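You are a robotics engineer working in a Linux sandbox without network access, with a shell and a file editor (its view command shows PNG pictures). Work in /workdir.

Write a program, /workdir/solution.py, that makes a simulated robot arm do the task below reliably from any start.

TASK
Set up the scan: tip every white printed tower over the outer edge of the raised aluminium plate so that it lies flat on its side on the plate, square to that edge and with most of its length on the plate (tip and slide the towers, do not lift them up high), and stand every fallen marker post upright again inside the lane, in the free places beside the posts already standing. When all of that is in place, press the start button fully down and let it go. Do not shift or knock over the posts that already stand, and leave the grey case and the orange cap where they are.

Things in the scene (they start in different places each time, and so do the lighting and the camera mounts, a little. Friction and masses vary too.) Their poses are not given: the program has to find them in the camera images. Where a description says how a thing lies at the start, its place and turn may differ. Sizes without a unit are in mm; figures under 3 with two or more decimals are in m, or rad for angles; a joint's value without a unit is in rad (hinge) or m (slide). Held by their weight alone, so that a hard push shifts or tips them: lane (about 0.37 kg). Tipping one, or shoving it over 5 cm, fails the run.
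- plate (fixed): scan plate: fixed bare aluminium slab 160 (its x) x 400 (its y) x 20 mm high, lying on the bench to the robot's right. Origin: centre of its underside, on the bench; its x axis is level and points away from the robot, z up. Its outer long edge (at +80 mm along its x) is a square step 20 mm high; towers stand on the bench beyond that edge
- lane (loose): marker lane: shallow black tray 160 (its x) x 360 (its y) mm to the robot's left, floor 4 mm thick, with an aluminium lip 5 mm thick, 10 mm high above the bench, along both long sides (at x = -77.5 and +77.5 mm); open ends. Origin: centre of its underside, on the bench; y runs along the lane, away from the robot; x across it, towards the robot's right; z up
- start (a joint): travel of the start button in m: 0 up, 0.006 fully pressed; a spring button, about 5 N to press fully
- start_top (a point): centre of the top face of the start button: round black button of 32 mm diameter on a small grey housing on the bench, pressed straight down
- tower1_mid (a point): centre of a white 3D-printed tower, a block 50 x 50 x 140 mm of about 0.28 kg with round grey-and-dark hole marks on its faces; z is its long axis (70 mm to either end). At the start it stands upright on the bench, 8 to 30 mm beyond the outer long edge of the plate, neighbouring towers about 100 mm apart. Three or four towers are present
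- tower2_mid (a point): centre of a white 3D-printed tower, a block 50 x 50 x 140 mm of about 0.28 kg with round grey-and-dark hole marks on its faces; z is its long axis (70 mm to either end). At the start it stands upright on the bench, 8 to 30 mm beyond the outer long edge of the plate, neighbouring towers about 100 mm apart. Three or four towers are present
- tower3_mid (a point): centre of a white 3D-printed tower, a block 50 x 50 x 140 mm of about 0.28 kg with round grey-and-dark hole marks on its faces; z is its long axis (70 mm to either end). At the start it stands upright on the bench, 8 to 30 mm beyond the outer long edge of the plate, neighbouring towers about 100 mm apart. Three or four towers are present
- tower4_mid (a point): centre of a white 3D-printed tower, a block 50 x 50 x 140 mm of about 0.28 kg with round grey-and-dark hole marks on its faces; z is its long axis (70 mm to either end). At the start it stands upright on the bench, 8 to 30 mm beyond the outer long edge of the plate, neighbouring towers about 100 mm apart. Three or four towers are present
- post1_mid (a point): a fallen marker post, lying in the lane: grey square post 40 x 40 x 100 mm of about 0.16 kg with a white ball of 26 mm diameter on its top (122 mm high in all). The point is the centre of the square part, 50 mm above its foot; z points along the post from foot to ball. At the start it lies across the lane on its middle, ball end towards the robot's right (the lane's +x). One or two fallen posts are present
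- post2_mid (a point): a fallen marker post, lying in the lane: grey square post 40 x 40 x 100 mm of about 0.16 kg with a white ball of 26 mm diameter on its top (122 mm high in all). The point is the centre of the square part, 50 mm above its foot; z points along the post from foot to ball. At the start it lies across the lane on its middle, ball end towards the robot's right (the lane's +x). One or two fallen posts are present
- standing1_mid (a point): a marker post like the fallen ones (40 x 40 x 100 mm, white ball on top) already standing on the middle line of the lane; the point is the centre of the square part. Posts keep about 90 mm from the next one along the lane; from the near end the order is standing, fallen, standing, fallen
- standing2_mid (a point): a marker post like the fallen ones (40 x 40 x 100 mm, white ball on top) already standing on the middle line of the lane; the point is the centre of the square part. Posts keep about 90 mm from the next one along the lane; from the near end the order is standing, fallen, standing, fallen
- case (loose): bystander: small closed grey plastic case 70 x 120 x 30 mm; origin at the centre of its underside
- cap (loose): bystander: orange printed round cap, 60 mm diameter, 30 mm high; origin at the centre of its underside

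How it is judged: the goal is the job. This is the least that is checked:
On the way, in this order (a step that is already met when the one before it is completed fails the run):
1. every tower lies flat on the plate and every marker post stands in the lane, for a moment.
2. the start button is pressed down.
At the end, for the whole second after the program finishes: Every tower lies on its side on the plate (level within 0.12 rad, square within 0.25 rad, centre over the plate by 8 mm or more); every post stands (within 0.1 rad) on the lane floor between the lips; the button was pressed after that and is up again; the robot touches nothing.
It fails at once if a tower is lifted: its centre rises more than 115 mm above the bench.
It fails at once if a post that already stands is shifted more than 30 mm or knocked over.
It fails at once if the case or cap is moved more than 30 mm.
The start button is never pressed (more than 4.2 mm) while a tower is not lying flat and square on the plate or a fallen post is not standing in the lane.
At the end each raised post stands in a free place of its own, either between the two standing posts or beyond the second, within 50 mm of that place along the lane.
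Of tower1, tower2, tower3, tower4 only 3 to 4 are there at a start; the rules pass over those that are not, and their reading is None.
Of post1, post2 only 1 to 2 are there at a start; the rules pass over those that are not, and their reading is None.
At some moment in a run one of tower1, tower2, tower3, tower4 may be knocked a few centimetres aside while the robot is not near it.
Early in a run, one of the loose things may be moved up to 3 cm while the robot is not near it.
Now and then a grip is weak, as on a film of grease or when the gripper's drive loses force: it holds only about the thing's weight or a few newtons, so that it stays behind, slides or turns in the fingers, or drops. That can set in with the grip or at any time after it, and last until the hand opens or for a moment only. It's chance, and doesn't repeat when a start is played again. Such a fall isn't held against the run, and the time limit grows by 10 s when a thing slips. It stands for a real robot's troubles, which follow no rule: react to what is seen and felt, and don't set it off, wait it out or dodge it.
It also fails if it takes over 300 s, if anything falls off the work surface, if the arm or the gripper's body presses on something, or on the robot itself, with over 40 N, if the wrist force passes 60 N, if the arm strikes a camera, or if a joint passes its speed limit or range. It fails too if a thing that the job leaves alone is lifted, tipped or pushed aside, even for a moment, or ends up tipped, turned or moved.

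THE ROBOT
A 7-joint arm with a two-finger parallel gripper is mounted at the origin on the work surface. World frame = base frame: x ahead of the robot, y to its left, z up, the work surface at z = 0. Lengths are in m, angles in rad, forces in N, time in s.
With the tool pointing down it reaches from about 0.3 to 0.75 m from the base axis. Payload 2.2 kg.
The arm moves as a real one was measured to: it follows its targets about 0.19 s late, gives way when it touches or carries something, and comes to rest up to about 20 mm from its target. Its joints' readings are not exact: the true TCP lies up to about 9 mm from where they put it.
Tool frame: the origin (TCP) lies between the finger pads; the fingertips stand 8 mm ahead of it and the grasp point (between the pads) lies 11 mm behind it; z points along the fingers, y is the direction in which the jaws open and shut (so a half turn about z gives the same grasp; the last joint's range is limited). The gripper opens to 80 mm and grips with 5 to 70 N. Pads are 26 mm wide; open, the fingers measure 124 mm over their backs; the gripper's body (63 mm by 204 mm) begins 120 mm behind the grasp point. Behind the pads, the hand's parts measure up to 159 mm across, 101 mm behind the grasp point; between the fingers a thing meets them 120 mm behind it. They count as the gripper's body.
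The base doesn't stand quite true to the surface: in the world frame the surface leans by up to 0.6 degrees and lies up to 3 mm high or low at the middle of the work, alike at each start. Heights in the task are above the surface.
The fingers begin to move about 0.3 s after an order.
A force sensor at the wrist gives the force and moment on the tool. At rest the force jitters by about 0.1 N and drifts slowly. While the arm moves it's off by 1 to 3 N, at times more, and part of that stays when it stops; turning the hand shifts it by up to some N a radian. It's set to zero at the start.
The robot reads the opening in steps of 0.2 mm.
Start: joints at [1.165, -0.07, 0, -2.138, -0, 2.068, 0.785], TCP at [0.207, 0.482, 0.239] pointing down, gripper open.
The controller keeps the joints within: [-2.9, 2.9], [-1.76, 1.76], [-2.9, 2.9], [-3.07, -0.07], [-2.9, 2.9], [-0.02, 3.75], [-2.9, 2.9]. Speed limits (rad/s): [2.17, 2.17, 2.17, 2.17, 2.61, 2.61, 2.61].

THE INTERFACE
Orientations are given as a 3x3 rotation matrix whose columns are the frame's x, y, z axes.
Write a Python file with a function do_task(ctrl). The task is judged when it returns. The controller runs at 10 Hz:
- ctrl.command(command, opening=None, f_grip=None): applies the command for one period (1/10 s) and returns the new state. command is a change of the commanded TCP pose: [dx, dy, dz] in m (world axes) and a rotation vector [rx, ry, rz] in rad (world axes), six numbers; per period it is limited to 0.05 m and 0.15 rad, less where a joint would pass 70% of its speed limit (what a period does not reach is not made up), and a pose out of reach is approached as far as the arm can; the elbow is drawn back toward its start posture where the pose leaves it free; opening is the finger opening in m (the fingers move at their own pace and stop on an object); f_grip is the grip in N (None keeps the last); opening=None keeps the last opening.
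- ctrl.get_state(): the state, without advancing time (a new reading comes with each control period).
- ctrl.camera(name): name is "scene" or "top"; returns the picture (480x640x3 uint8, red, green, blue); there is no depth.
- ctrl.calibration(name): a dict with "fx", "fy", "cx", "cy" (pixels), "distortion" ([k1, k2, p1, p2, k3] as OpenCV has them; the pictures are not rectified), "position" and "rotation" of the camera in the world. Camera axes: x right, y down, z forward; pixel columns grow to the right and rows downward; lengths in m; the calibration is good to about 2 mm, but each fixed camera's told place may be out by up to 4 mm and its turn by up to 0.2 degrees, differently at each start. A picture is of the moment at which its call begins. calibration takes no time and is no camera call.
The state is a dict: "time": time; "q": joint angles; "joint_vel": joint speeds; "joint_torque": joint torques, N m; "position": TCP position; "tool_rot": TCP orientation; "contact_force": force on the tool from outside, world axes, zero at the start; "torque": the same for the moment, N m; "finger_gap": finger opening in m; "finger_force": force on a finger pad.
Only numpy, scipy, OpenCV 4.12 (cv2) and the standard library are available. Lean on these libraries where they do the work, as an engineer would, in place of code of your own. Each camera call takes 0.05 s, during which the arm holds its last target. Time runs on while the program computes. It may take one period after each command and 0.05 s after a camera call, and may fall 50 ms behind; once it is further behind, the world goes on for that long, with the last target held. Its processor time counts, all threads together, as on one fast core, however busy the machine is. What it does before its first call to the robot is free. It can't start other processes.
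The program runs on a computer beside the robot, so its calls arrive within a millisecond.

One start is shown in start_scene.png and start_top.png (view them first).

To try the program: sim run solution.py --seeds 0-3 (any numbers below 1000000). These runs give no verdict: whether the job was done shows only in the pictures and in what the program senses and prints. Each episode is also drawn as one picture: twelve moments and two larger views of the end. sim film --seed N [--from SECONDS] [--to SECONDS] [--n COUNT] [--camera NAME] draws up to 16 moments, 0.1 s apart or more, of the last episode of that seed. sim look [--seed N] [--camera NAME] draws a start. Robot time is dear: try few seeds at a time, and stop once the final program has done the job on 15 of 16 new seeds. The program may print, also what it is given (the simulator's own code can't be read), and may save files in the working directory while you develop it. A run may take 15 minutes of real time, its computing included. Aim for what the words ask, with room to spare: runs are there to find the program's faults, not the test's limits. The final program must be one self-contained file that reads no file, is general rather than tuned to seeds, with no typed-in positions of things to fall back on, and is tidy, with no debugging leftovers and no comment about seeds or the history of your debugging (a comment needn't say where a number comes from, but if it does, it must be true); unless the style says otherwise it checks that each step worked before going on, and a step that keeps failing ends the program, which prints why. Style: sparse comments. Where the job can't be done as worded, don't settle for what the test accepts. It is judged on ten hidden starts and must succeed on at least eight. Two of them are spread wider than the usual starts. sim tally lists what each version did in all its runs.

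View /workdir/start_scene.png

View /workdir/start_top.png

```bash
cd /workdir; ls -la; sim --help; sim run --help; sim film --help; sim look --help; nproc; python3 -c "import cv2,scipy,numpy;print(cv2.__version__,scipy.__version__,numpy.__version__)"
```

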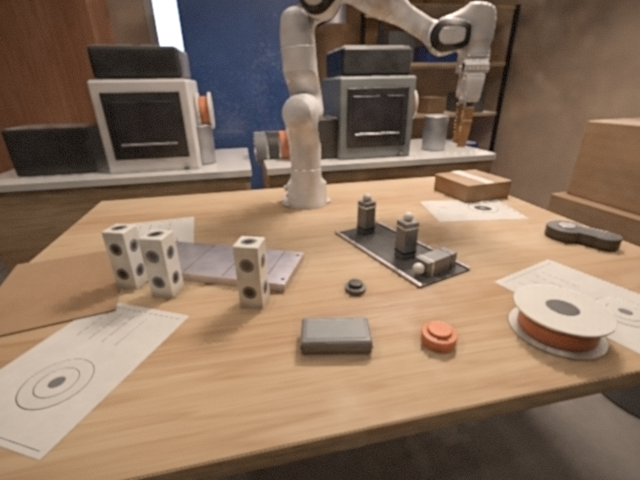

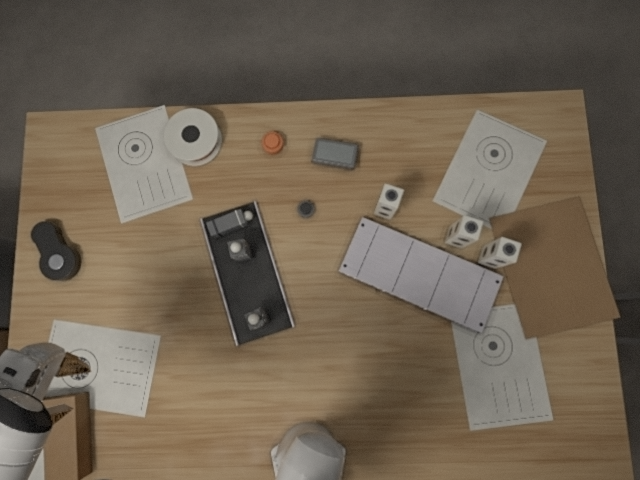

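```text
total 772
drwxr-xr-x  3 agent agent   4096 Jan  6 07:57 .
drwxr-xr-x 23 root  root    4096 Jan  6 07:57 ..
drwxr-xr-x  2 agent agent   4096 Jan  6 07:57 pics
-rw-r--r--  1 agent agent 390144 Jan  1  1970 start_scene.png
-rw-r--r--  1 agent agent 381165 Jan  1  1970 start_top.png
usage: sim [-h] {run,look,film,tally} ...

positional arguments:
  {run,look,film,tally}

options:
  -h, --help            show this help message and exit
usage: sim run [-h] [--seeds SEEDS] [--film] program

positional arguments:
  program

options:
  -h, --help     show this help message and exit
  --seeds SEEDS
  --film
usage: sim film [-h] [--seed SEED] [--from START] [--to STOP] [--n N]
                [--camera CAMERA]

options:
  -h, --help       show this help message and exit
  --seed SEED
  --from START
  --to STOP
  --n N
  --camera CAMERA
usage: sim look [-h] [--seed SEED] [--camera CAMERA]

options:
  -h, --help       show this help message and exit
  --seed SEED
  --camera CAMERA
4
4.12.0 1.16.1 2.3.5
```

```bash
cd /workdir; mkdir -p data; cat > grab.py <<'E'
import numpy as np, cv2, pickle, os, time
def do_task(ctrl):
    d={}
    for n in ('top','scene'):
        d[n]=[ctrl.camera(n) for _ in range(4)]
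        d[n+'_cal']=ctrl.calibration(n)
    d['state']=ctrl.get_state()
    k=len(os.listdir('data'))
    print(k,d['top_cal'],d['scene_cal'],d['state'])
    pickle.dump(d,open('data/s_%d.pkl'%int(time.time()*1000),'wb'))
E
time sim run grab.py --seeds 0-1; ls data pics; sim look --seed 2; sim tally
```

```text
seed 0: ran (1.7 s)
  peaks (forces smoothed over 0.04 s; joint_speed as a share of its limit): {'wrist_N': 0.04, 'joint_speed': 0.0}
  printed:
    1 {'fx': 455.03300170465906, 'fy': 455.03300170465906, 'cx': 317.7883634994108, 'cy': 242.88480458632884, 'distortion': array([0.00652544, 0.        , 0.        , 0.        , 0.        ]), 'position': array([ 0.32189335, -0.05734376,  1.19383432]), 'rotation': array([[-0.00586839, -0.98318862,  0.18249848],
           [-0.99996234,  0.00460291, -0.00735699],
           [ 0.00639329, -0.18253479, -0.98317861]])} {'fx': 344.56109319890766, 'fy': 344.56109319890766, 'cx': 317.2311129858056, 'cy': 237.55675948847082, 'distortion': array([0.00519948, 0.        , 0.        , 0.        , 0.        ]), 'position': array([ 1.24197551, -0.23250456,  0.4255936 ]), 'rotation': array([[ 2.43402732e-01,  4.23782125e-01, -8.72447030e-01],
           [ 9.69925311e-01, -1.06383999e-01,  2.18923129e-01],
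           [-3.86949671e-05, -8.99494945e-01, -4.36931165e-01]])} {'time': 0.4, 'q': array([ 1.16499648e+00, -6.42168303e-02, -3.13216008e-06, -2.13772502e+00,
           -7.73034639e-06,  2.06803784e+00,  7.85008378e-01]), 'joint_vel': array([ 0.00016845,  0.00023912,  0.00187886, -0.00039617,  0.00039416,
           -0.00106603, -0.00029426]), 'joint_torque': array([ 1.99172497e-02, -2.85012568e+01, -5.47001869e-02,  2.31953397e+01,
            5.59507788e-01,  2.53156256e+00,  2.02081605e-02]), 'position': array([0.20710097, 0.4820177 , 0.23614651]), 'tool_rot': array([[ 3.94755051e-01,  9.18783877e-01, -2.15338634e-03],
           [ 9.18770116e-01, -3.94760924e-01, -5.02865205e-03],
           [-5.47031721e-03,  6.61877387e-06, -9.99985038e-01]]), 'contact_force': array([ 0.00519968,  0.0544275 , -0.02211282]), 'torque': array([ 0.00020158,  0.0096075 , -0.00961974]), 'finger_force': 0.0, 'finger_gap': 0.0805}
seed 1: ran (1.7 s)
  peaks (forces smoothed over 0.04 s; joint_speed as a share of its limit): {'wrist_N': 0.04, 'joint_speed': 0.0}
  printed:
    0 {'fx': 455.03300170465906, 'fy': 455.03300170465906, 'cx': 317.7883634994108, 'cy': 242.88480458632884, 'distortion': array([0.00652544, 0.        , 0.        , 0.        , 0.        ]), 'position': array([ 0.30689101, -0.04742419,  1.21645724]), 'rotation': array([[-0.01989095, -0.98148381,  0.19050955],
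           [-0.99980141,  0.01929322, -0.00499197],
           [ 0.001224  , -0.19057101, -0.98167265]])} {'fx': 344.56109319890766, 'fy': 344.56109319890766, 'cx': 317.2311129858056, 'cy': 237.55675948847082, 'distortion': array([0.00519948, 0.        , 0.        , 0.        , 0.        ]), 'position': array([ 1.24385522, -0.25466658,  0.38923141]), 'rotation': array([[ 0.27988817,  0.38425561, -0.87977852],
           [ 0.96002609, -0.1086477 ,  0.25796431],
           [ 0.00353832, -0.91681149, -0.39930461]])} {'time': 0.4, 'q': array([ 1.16500423e+00, -6.42158304e-02, -2.77500968e-06, -2.13772790e+00,
            4.26876030e-06,  2.06803700e+00,  7.84996479e-01]), 'joint_vel': array([-0.00012383, -0.0010727 ,  0.00128581,  0.00036796,  0.00050652,
            0.00078702,  0.00110717]), 'joint_torque': array([ 1.24665254e-02, -2.85230448e+01, -5.53170780e-02,  2.31780301e+01,
            5.67956605e-01,  2.52714890e+00,  2.39197212e-02]), 'position': array([0.20709396, 0.48201901, 0.23614457]), 'tool_rot': array([[ 3.94741917e-01,  9.18789493e-01, -2.16488020e-03],
           [ 9.18775730e-01, -3.94747853e-01, -5.02885893e-03],
           [-5.47504455e-03, -3.93797292e-06, -9.99985012e-01]]), 'contact_force': array([ 0.09383049,  0.0163337 , -0.06664033]), 'torque': array([ 0.00771021,  0.00930411, -0.00346756]), 'finger_force': 0.0, 'finger_gap': 0.0805}
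2 run
data:
s_1799222335234.pkl
s_1799222335284.pkl

pics:
picture: /workdir/pics/look_1.png
version 1, grab.py: 2 runs, on seeds 0-1; peak wrist force 0 N, highest fall 0 mm, largest shift of a thing to be left alone 0 mm
The program as it stands hasn't run.

real	0m4.353s
user	0m0.025s
sys	0m0.011s
```

```bash
cd /workdir; rm data/*; cat > grab.py <<'E'
import numpy as np, cv2, pickle, os, time
def do_task(ctrl):
    d={}
    for n in ('top','scene'):
        d[n]=[ctrl.camera(n) for _ in range(3)]
        d[n+'_cal']=ctrl.calibration(n)
    d['state']=ctrl.get_state()
    pickle.dump(d,open('last.pkl','wb'))
E
for s in 0 1 2 3 4 5 6 7 8 9 10 11; do sim run grab.py --seeds $s >/dev/null; mv last.pkl data/s$s.pkl; done
cat > sheet.py <<'E'
import pickle,cv2,numpy as np
for cam in ('top','scene'):
    ims=[pickle.load(open(f'data/s{s}.pkl','rb'))[cam][0][:,:,::-1] for s in range(12)]
    for k in range(2):
        cv2.imwrite(f'{cam}{k}.png',np.vstack([np.hstack(ims[k*6+r*3:k*6+r*3+3]) for r in range(2)]))
E
python3 sheet.py
```

View /workdir/top0.png

View /workdir/top1.png

View /workdir/scene0.png

View /workdir/scene1.png

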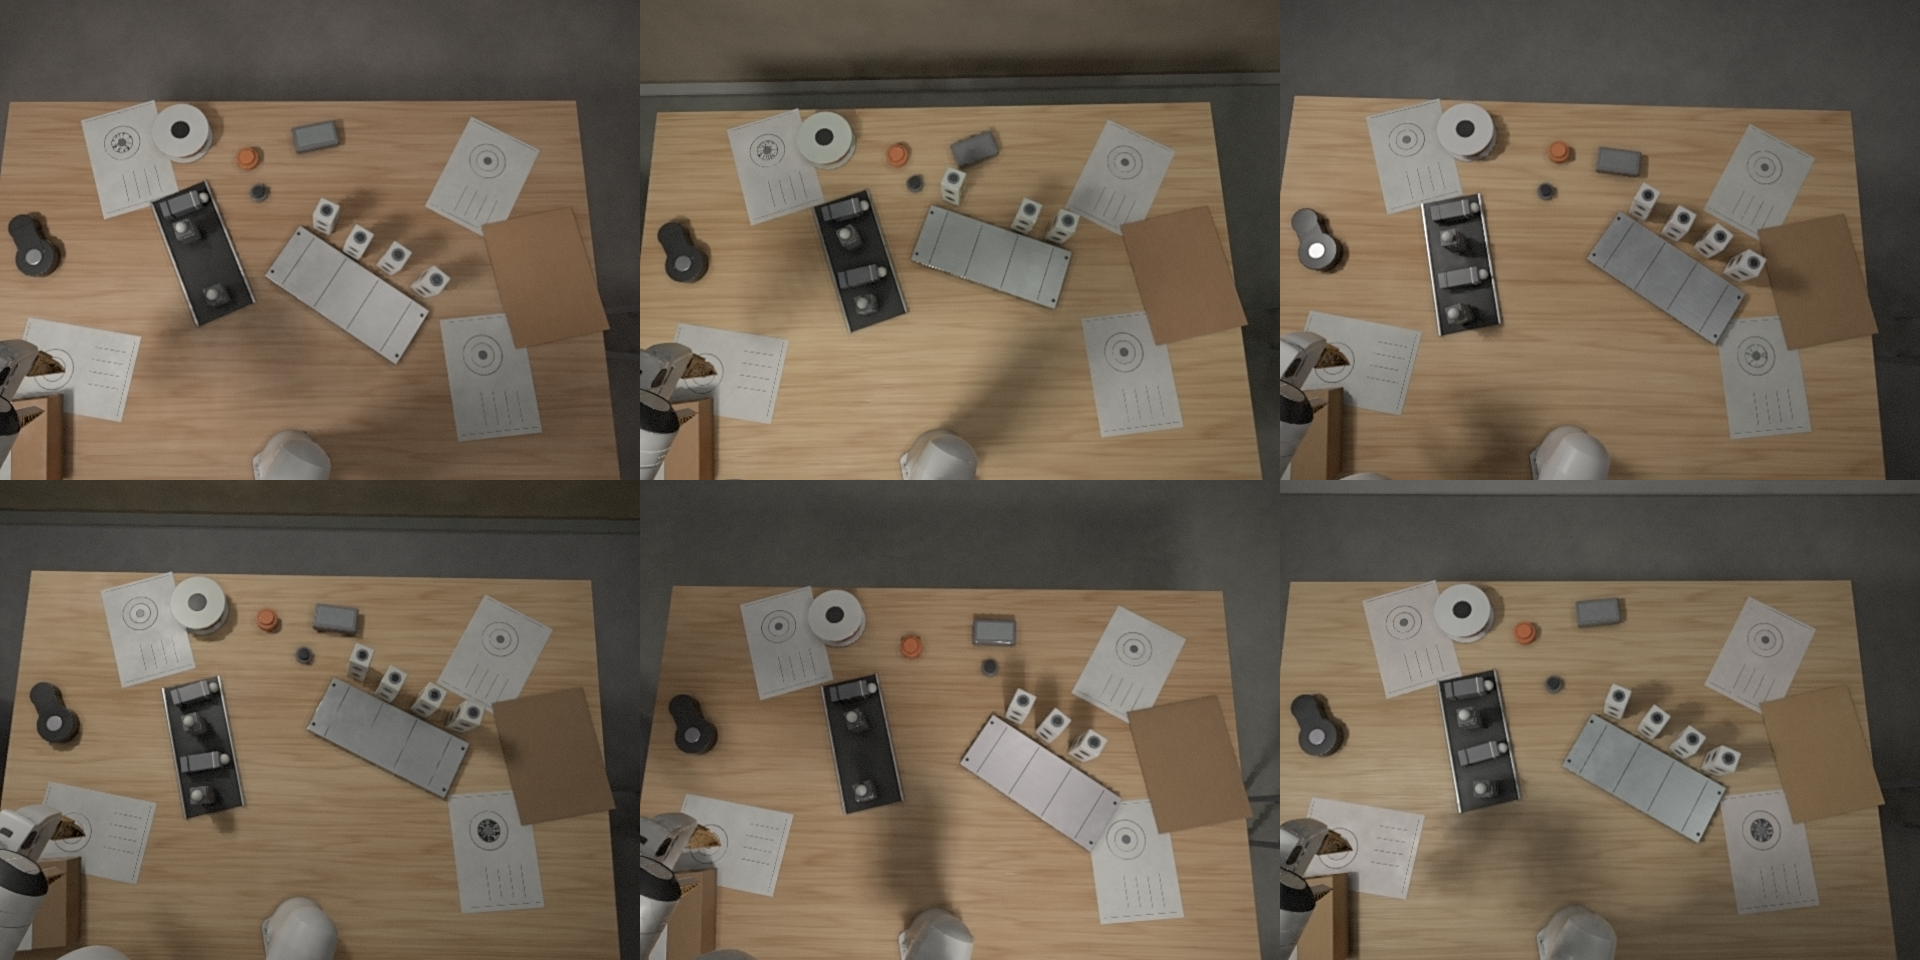

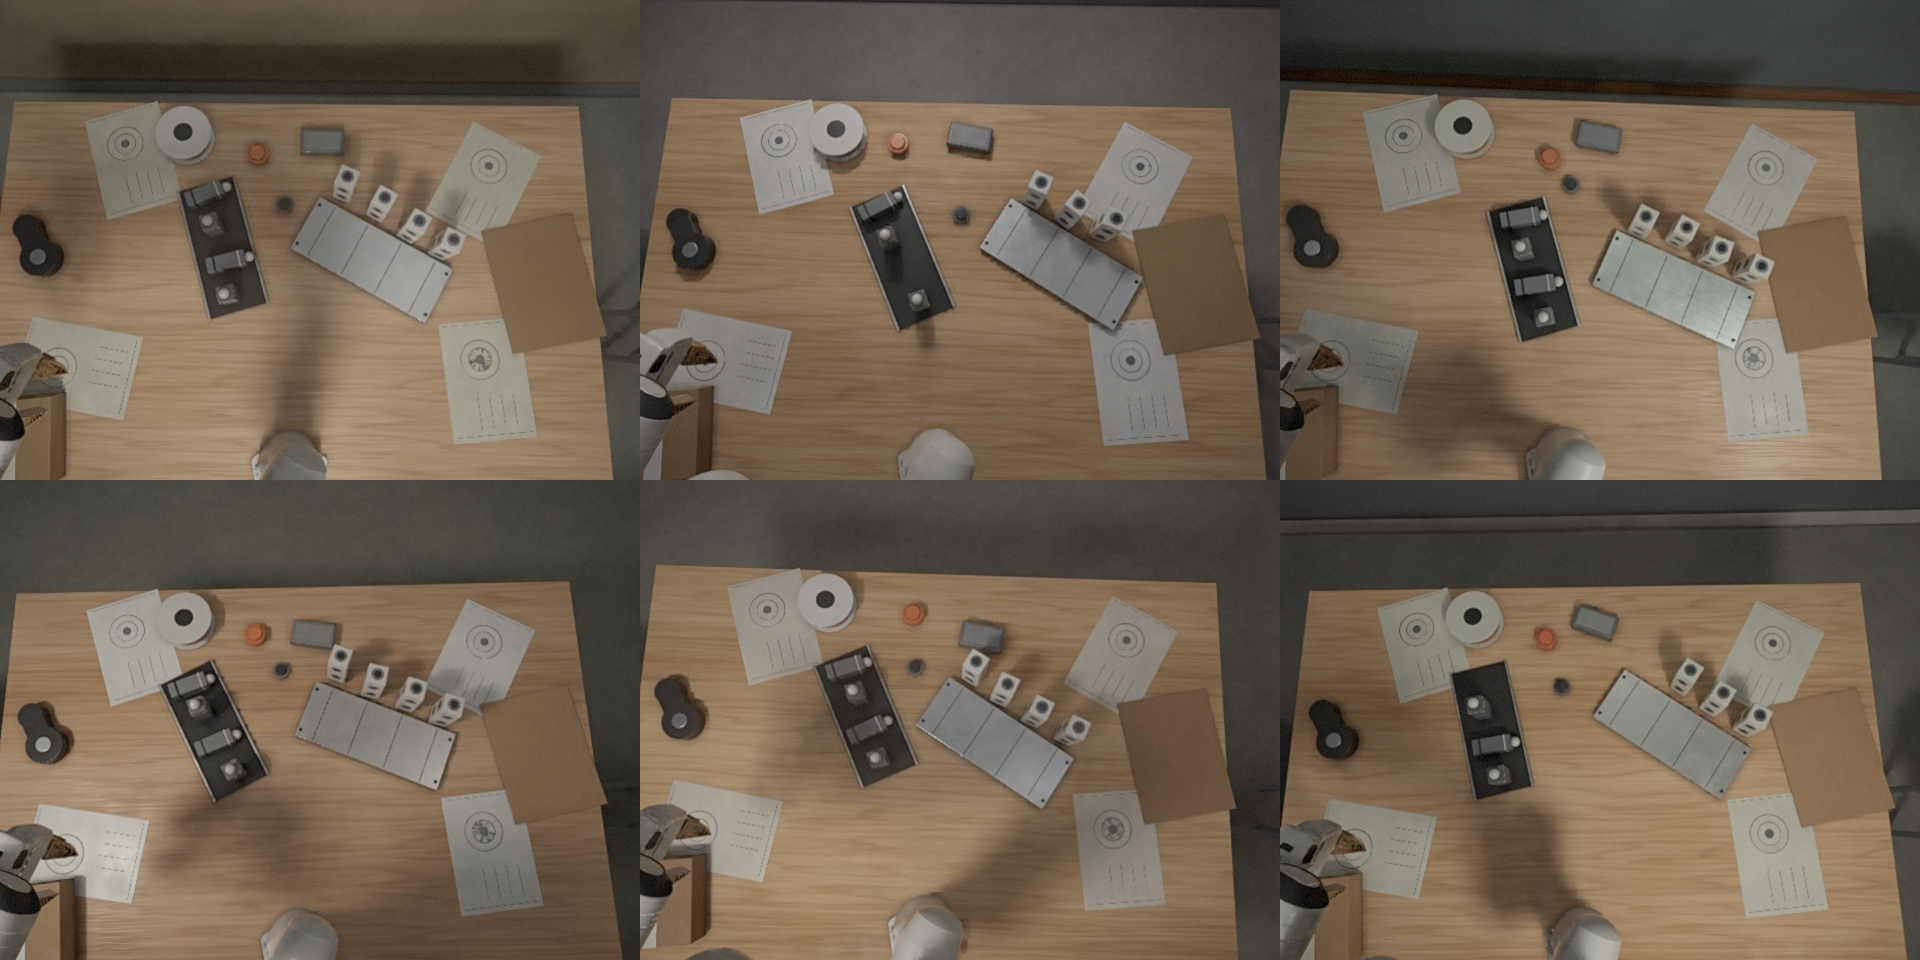

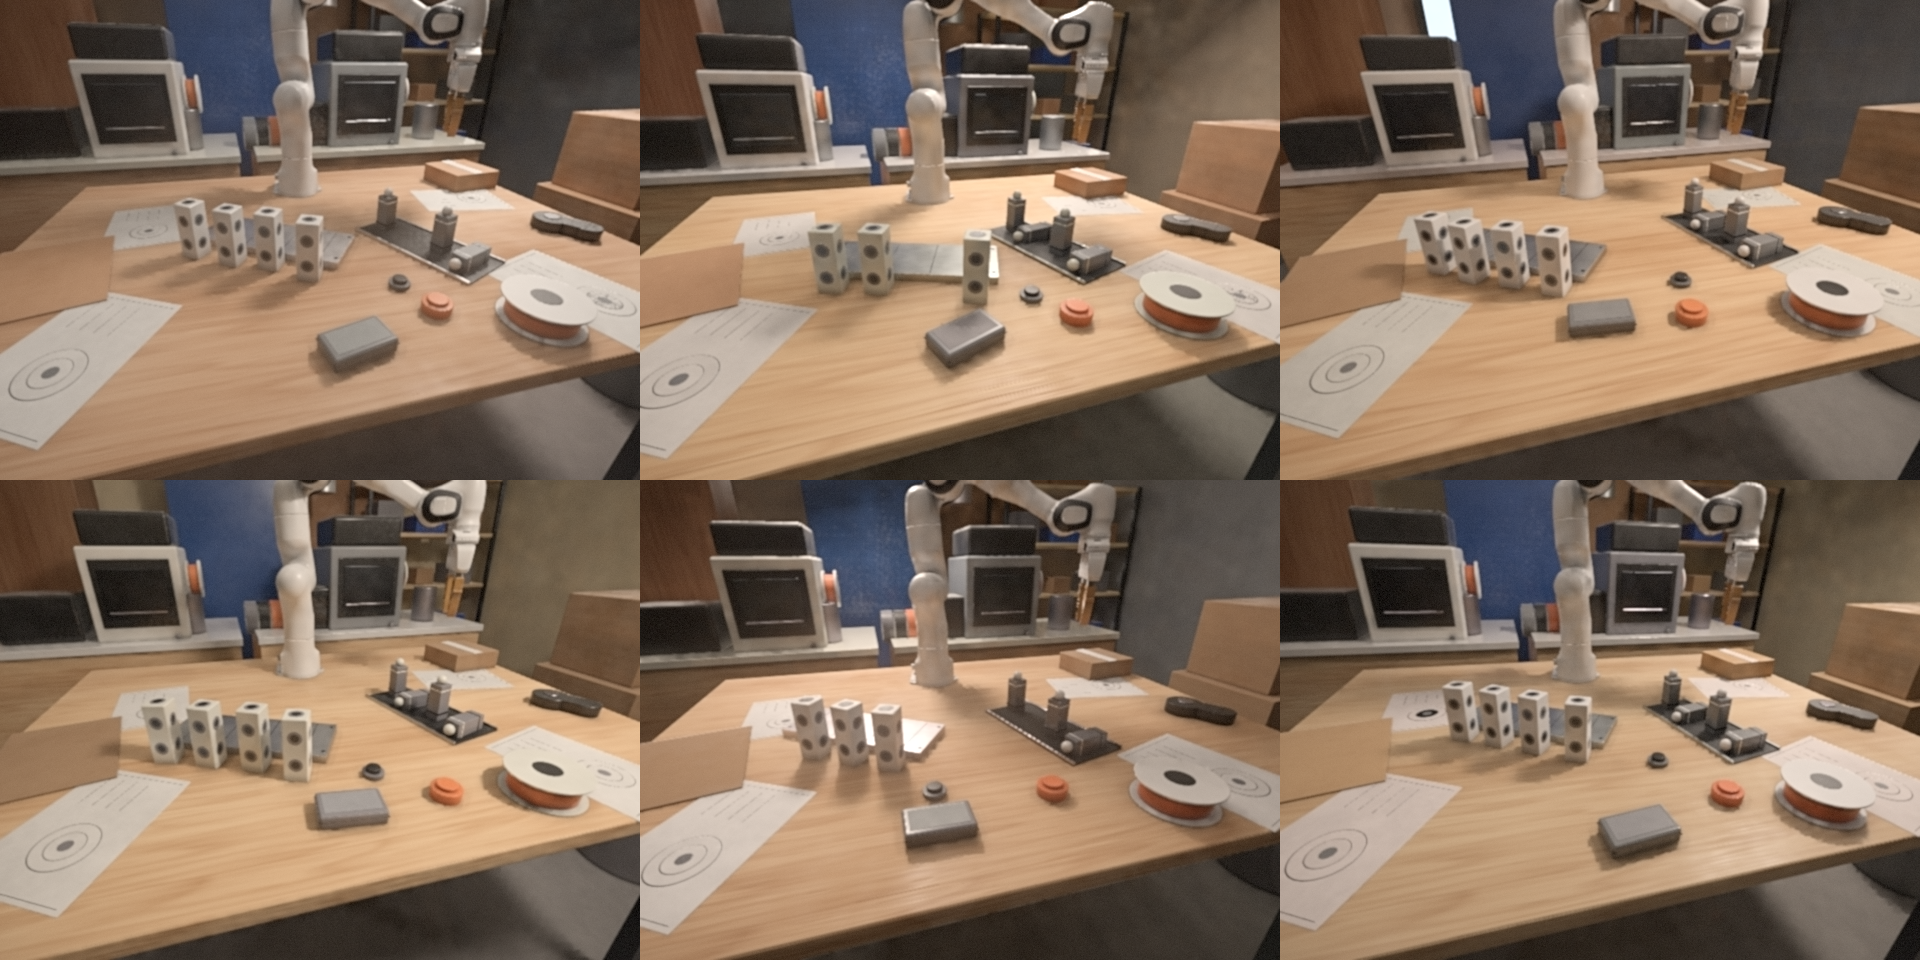

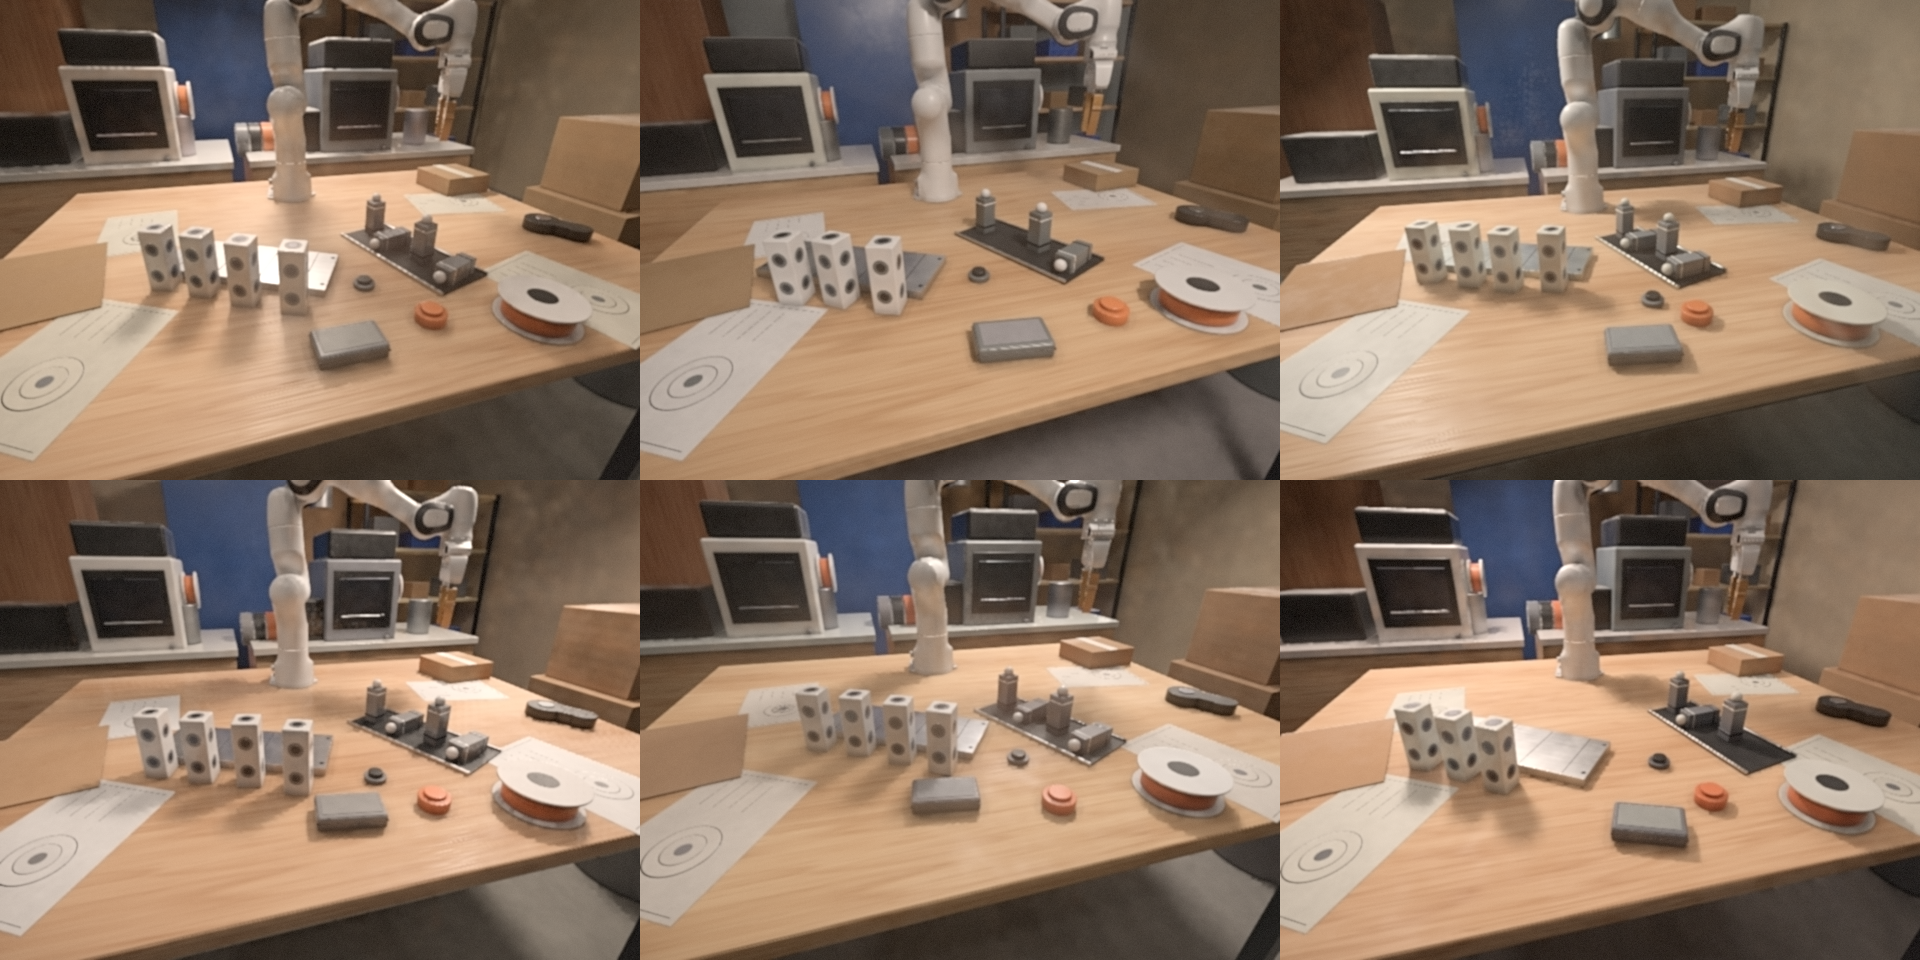

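```bash
cd /workdir; cat > zoom.py <<'E'
import pickle,cv2,numpy as np,sys
s=int(sys.argv[1])
d=pickle.load(open(f'data/s{s}.pkl','rb'))
t=np.mean(d['top'],0).astype(np.uint8)[130:370,130:490,::-1]
c=np.mean(d['scene'],0).astype(np.uint8)[170:330,130:510,::-1]
t=cv2.resize(t,None,fx=4.2,fy=4.2,interpolation=cv2.INTER_CUBIC)
c=cv2.resize(c,(t.shape[1],int(160*t.shape[1]/380)),interpolation=cv2.INTER_CUBIC)
cv2.imwrite(f'z{s}.png',np.vstack([t,c]))
E
python3 zoom.py 6; python3 zoom.py 9
```

View /workdir/z6.png

View /workdir/z9.png

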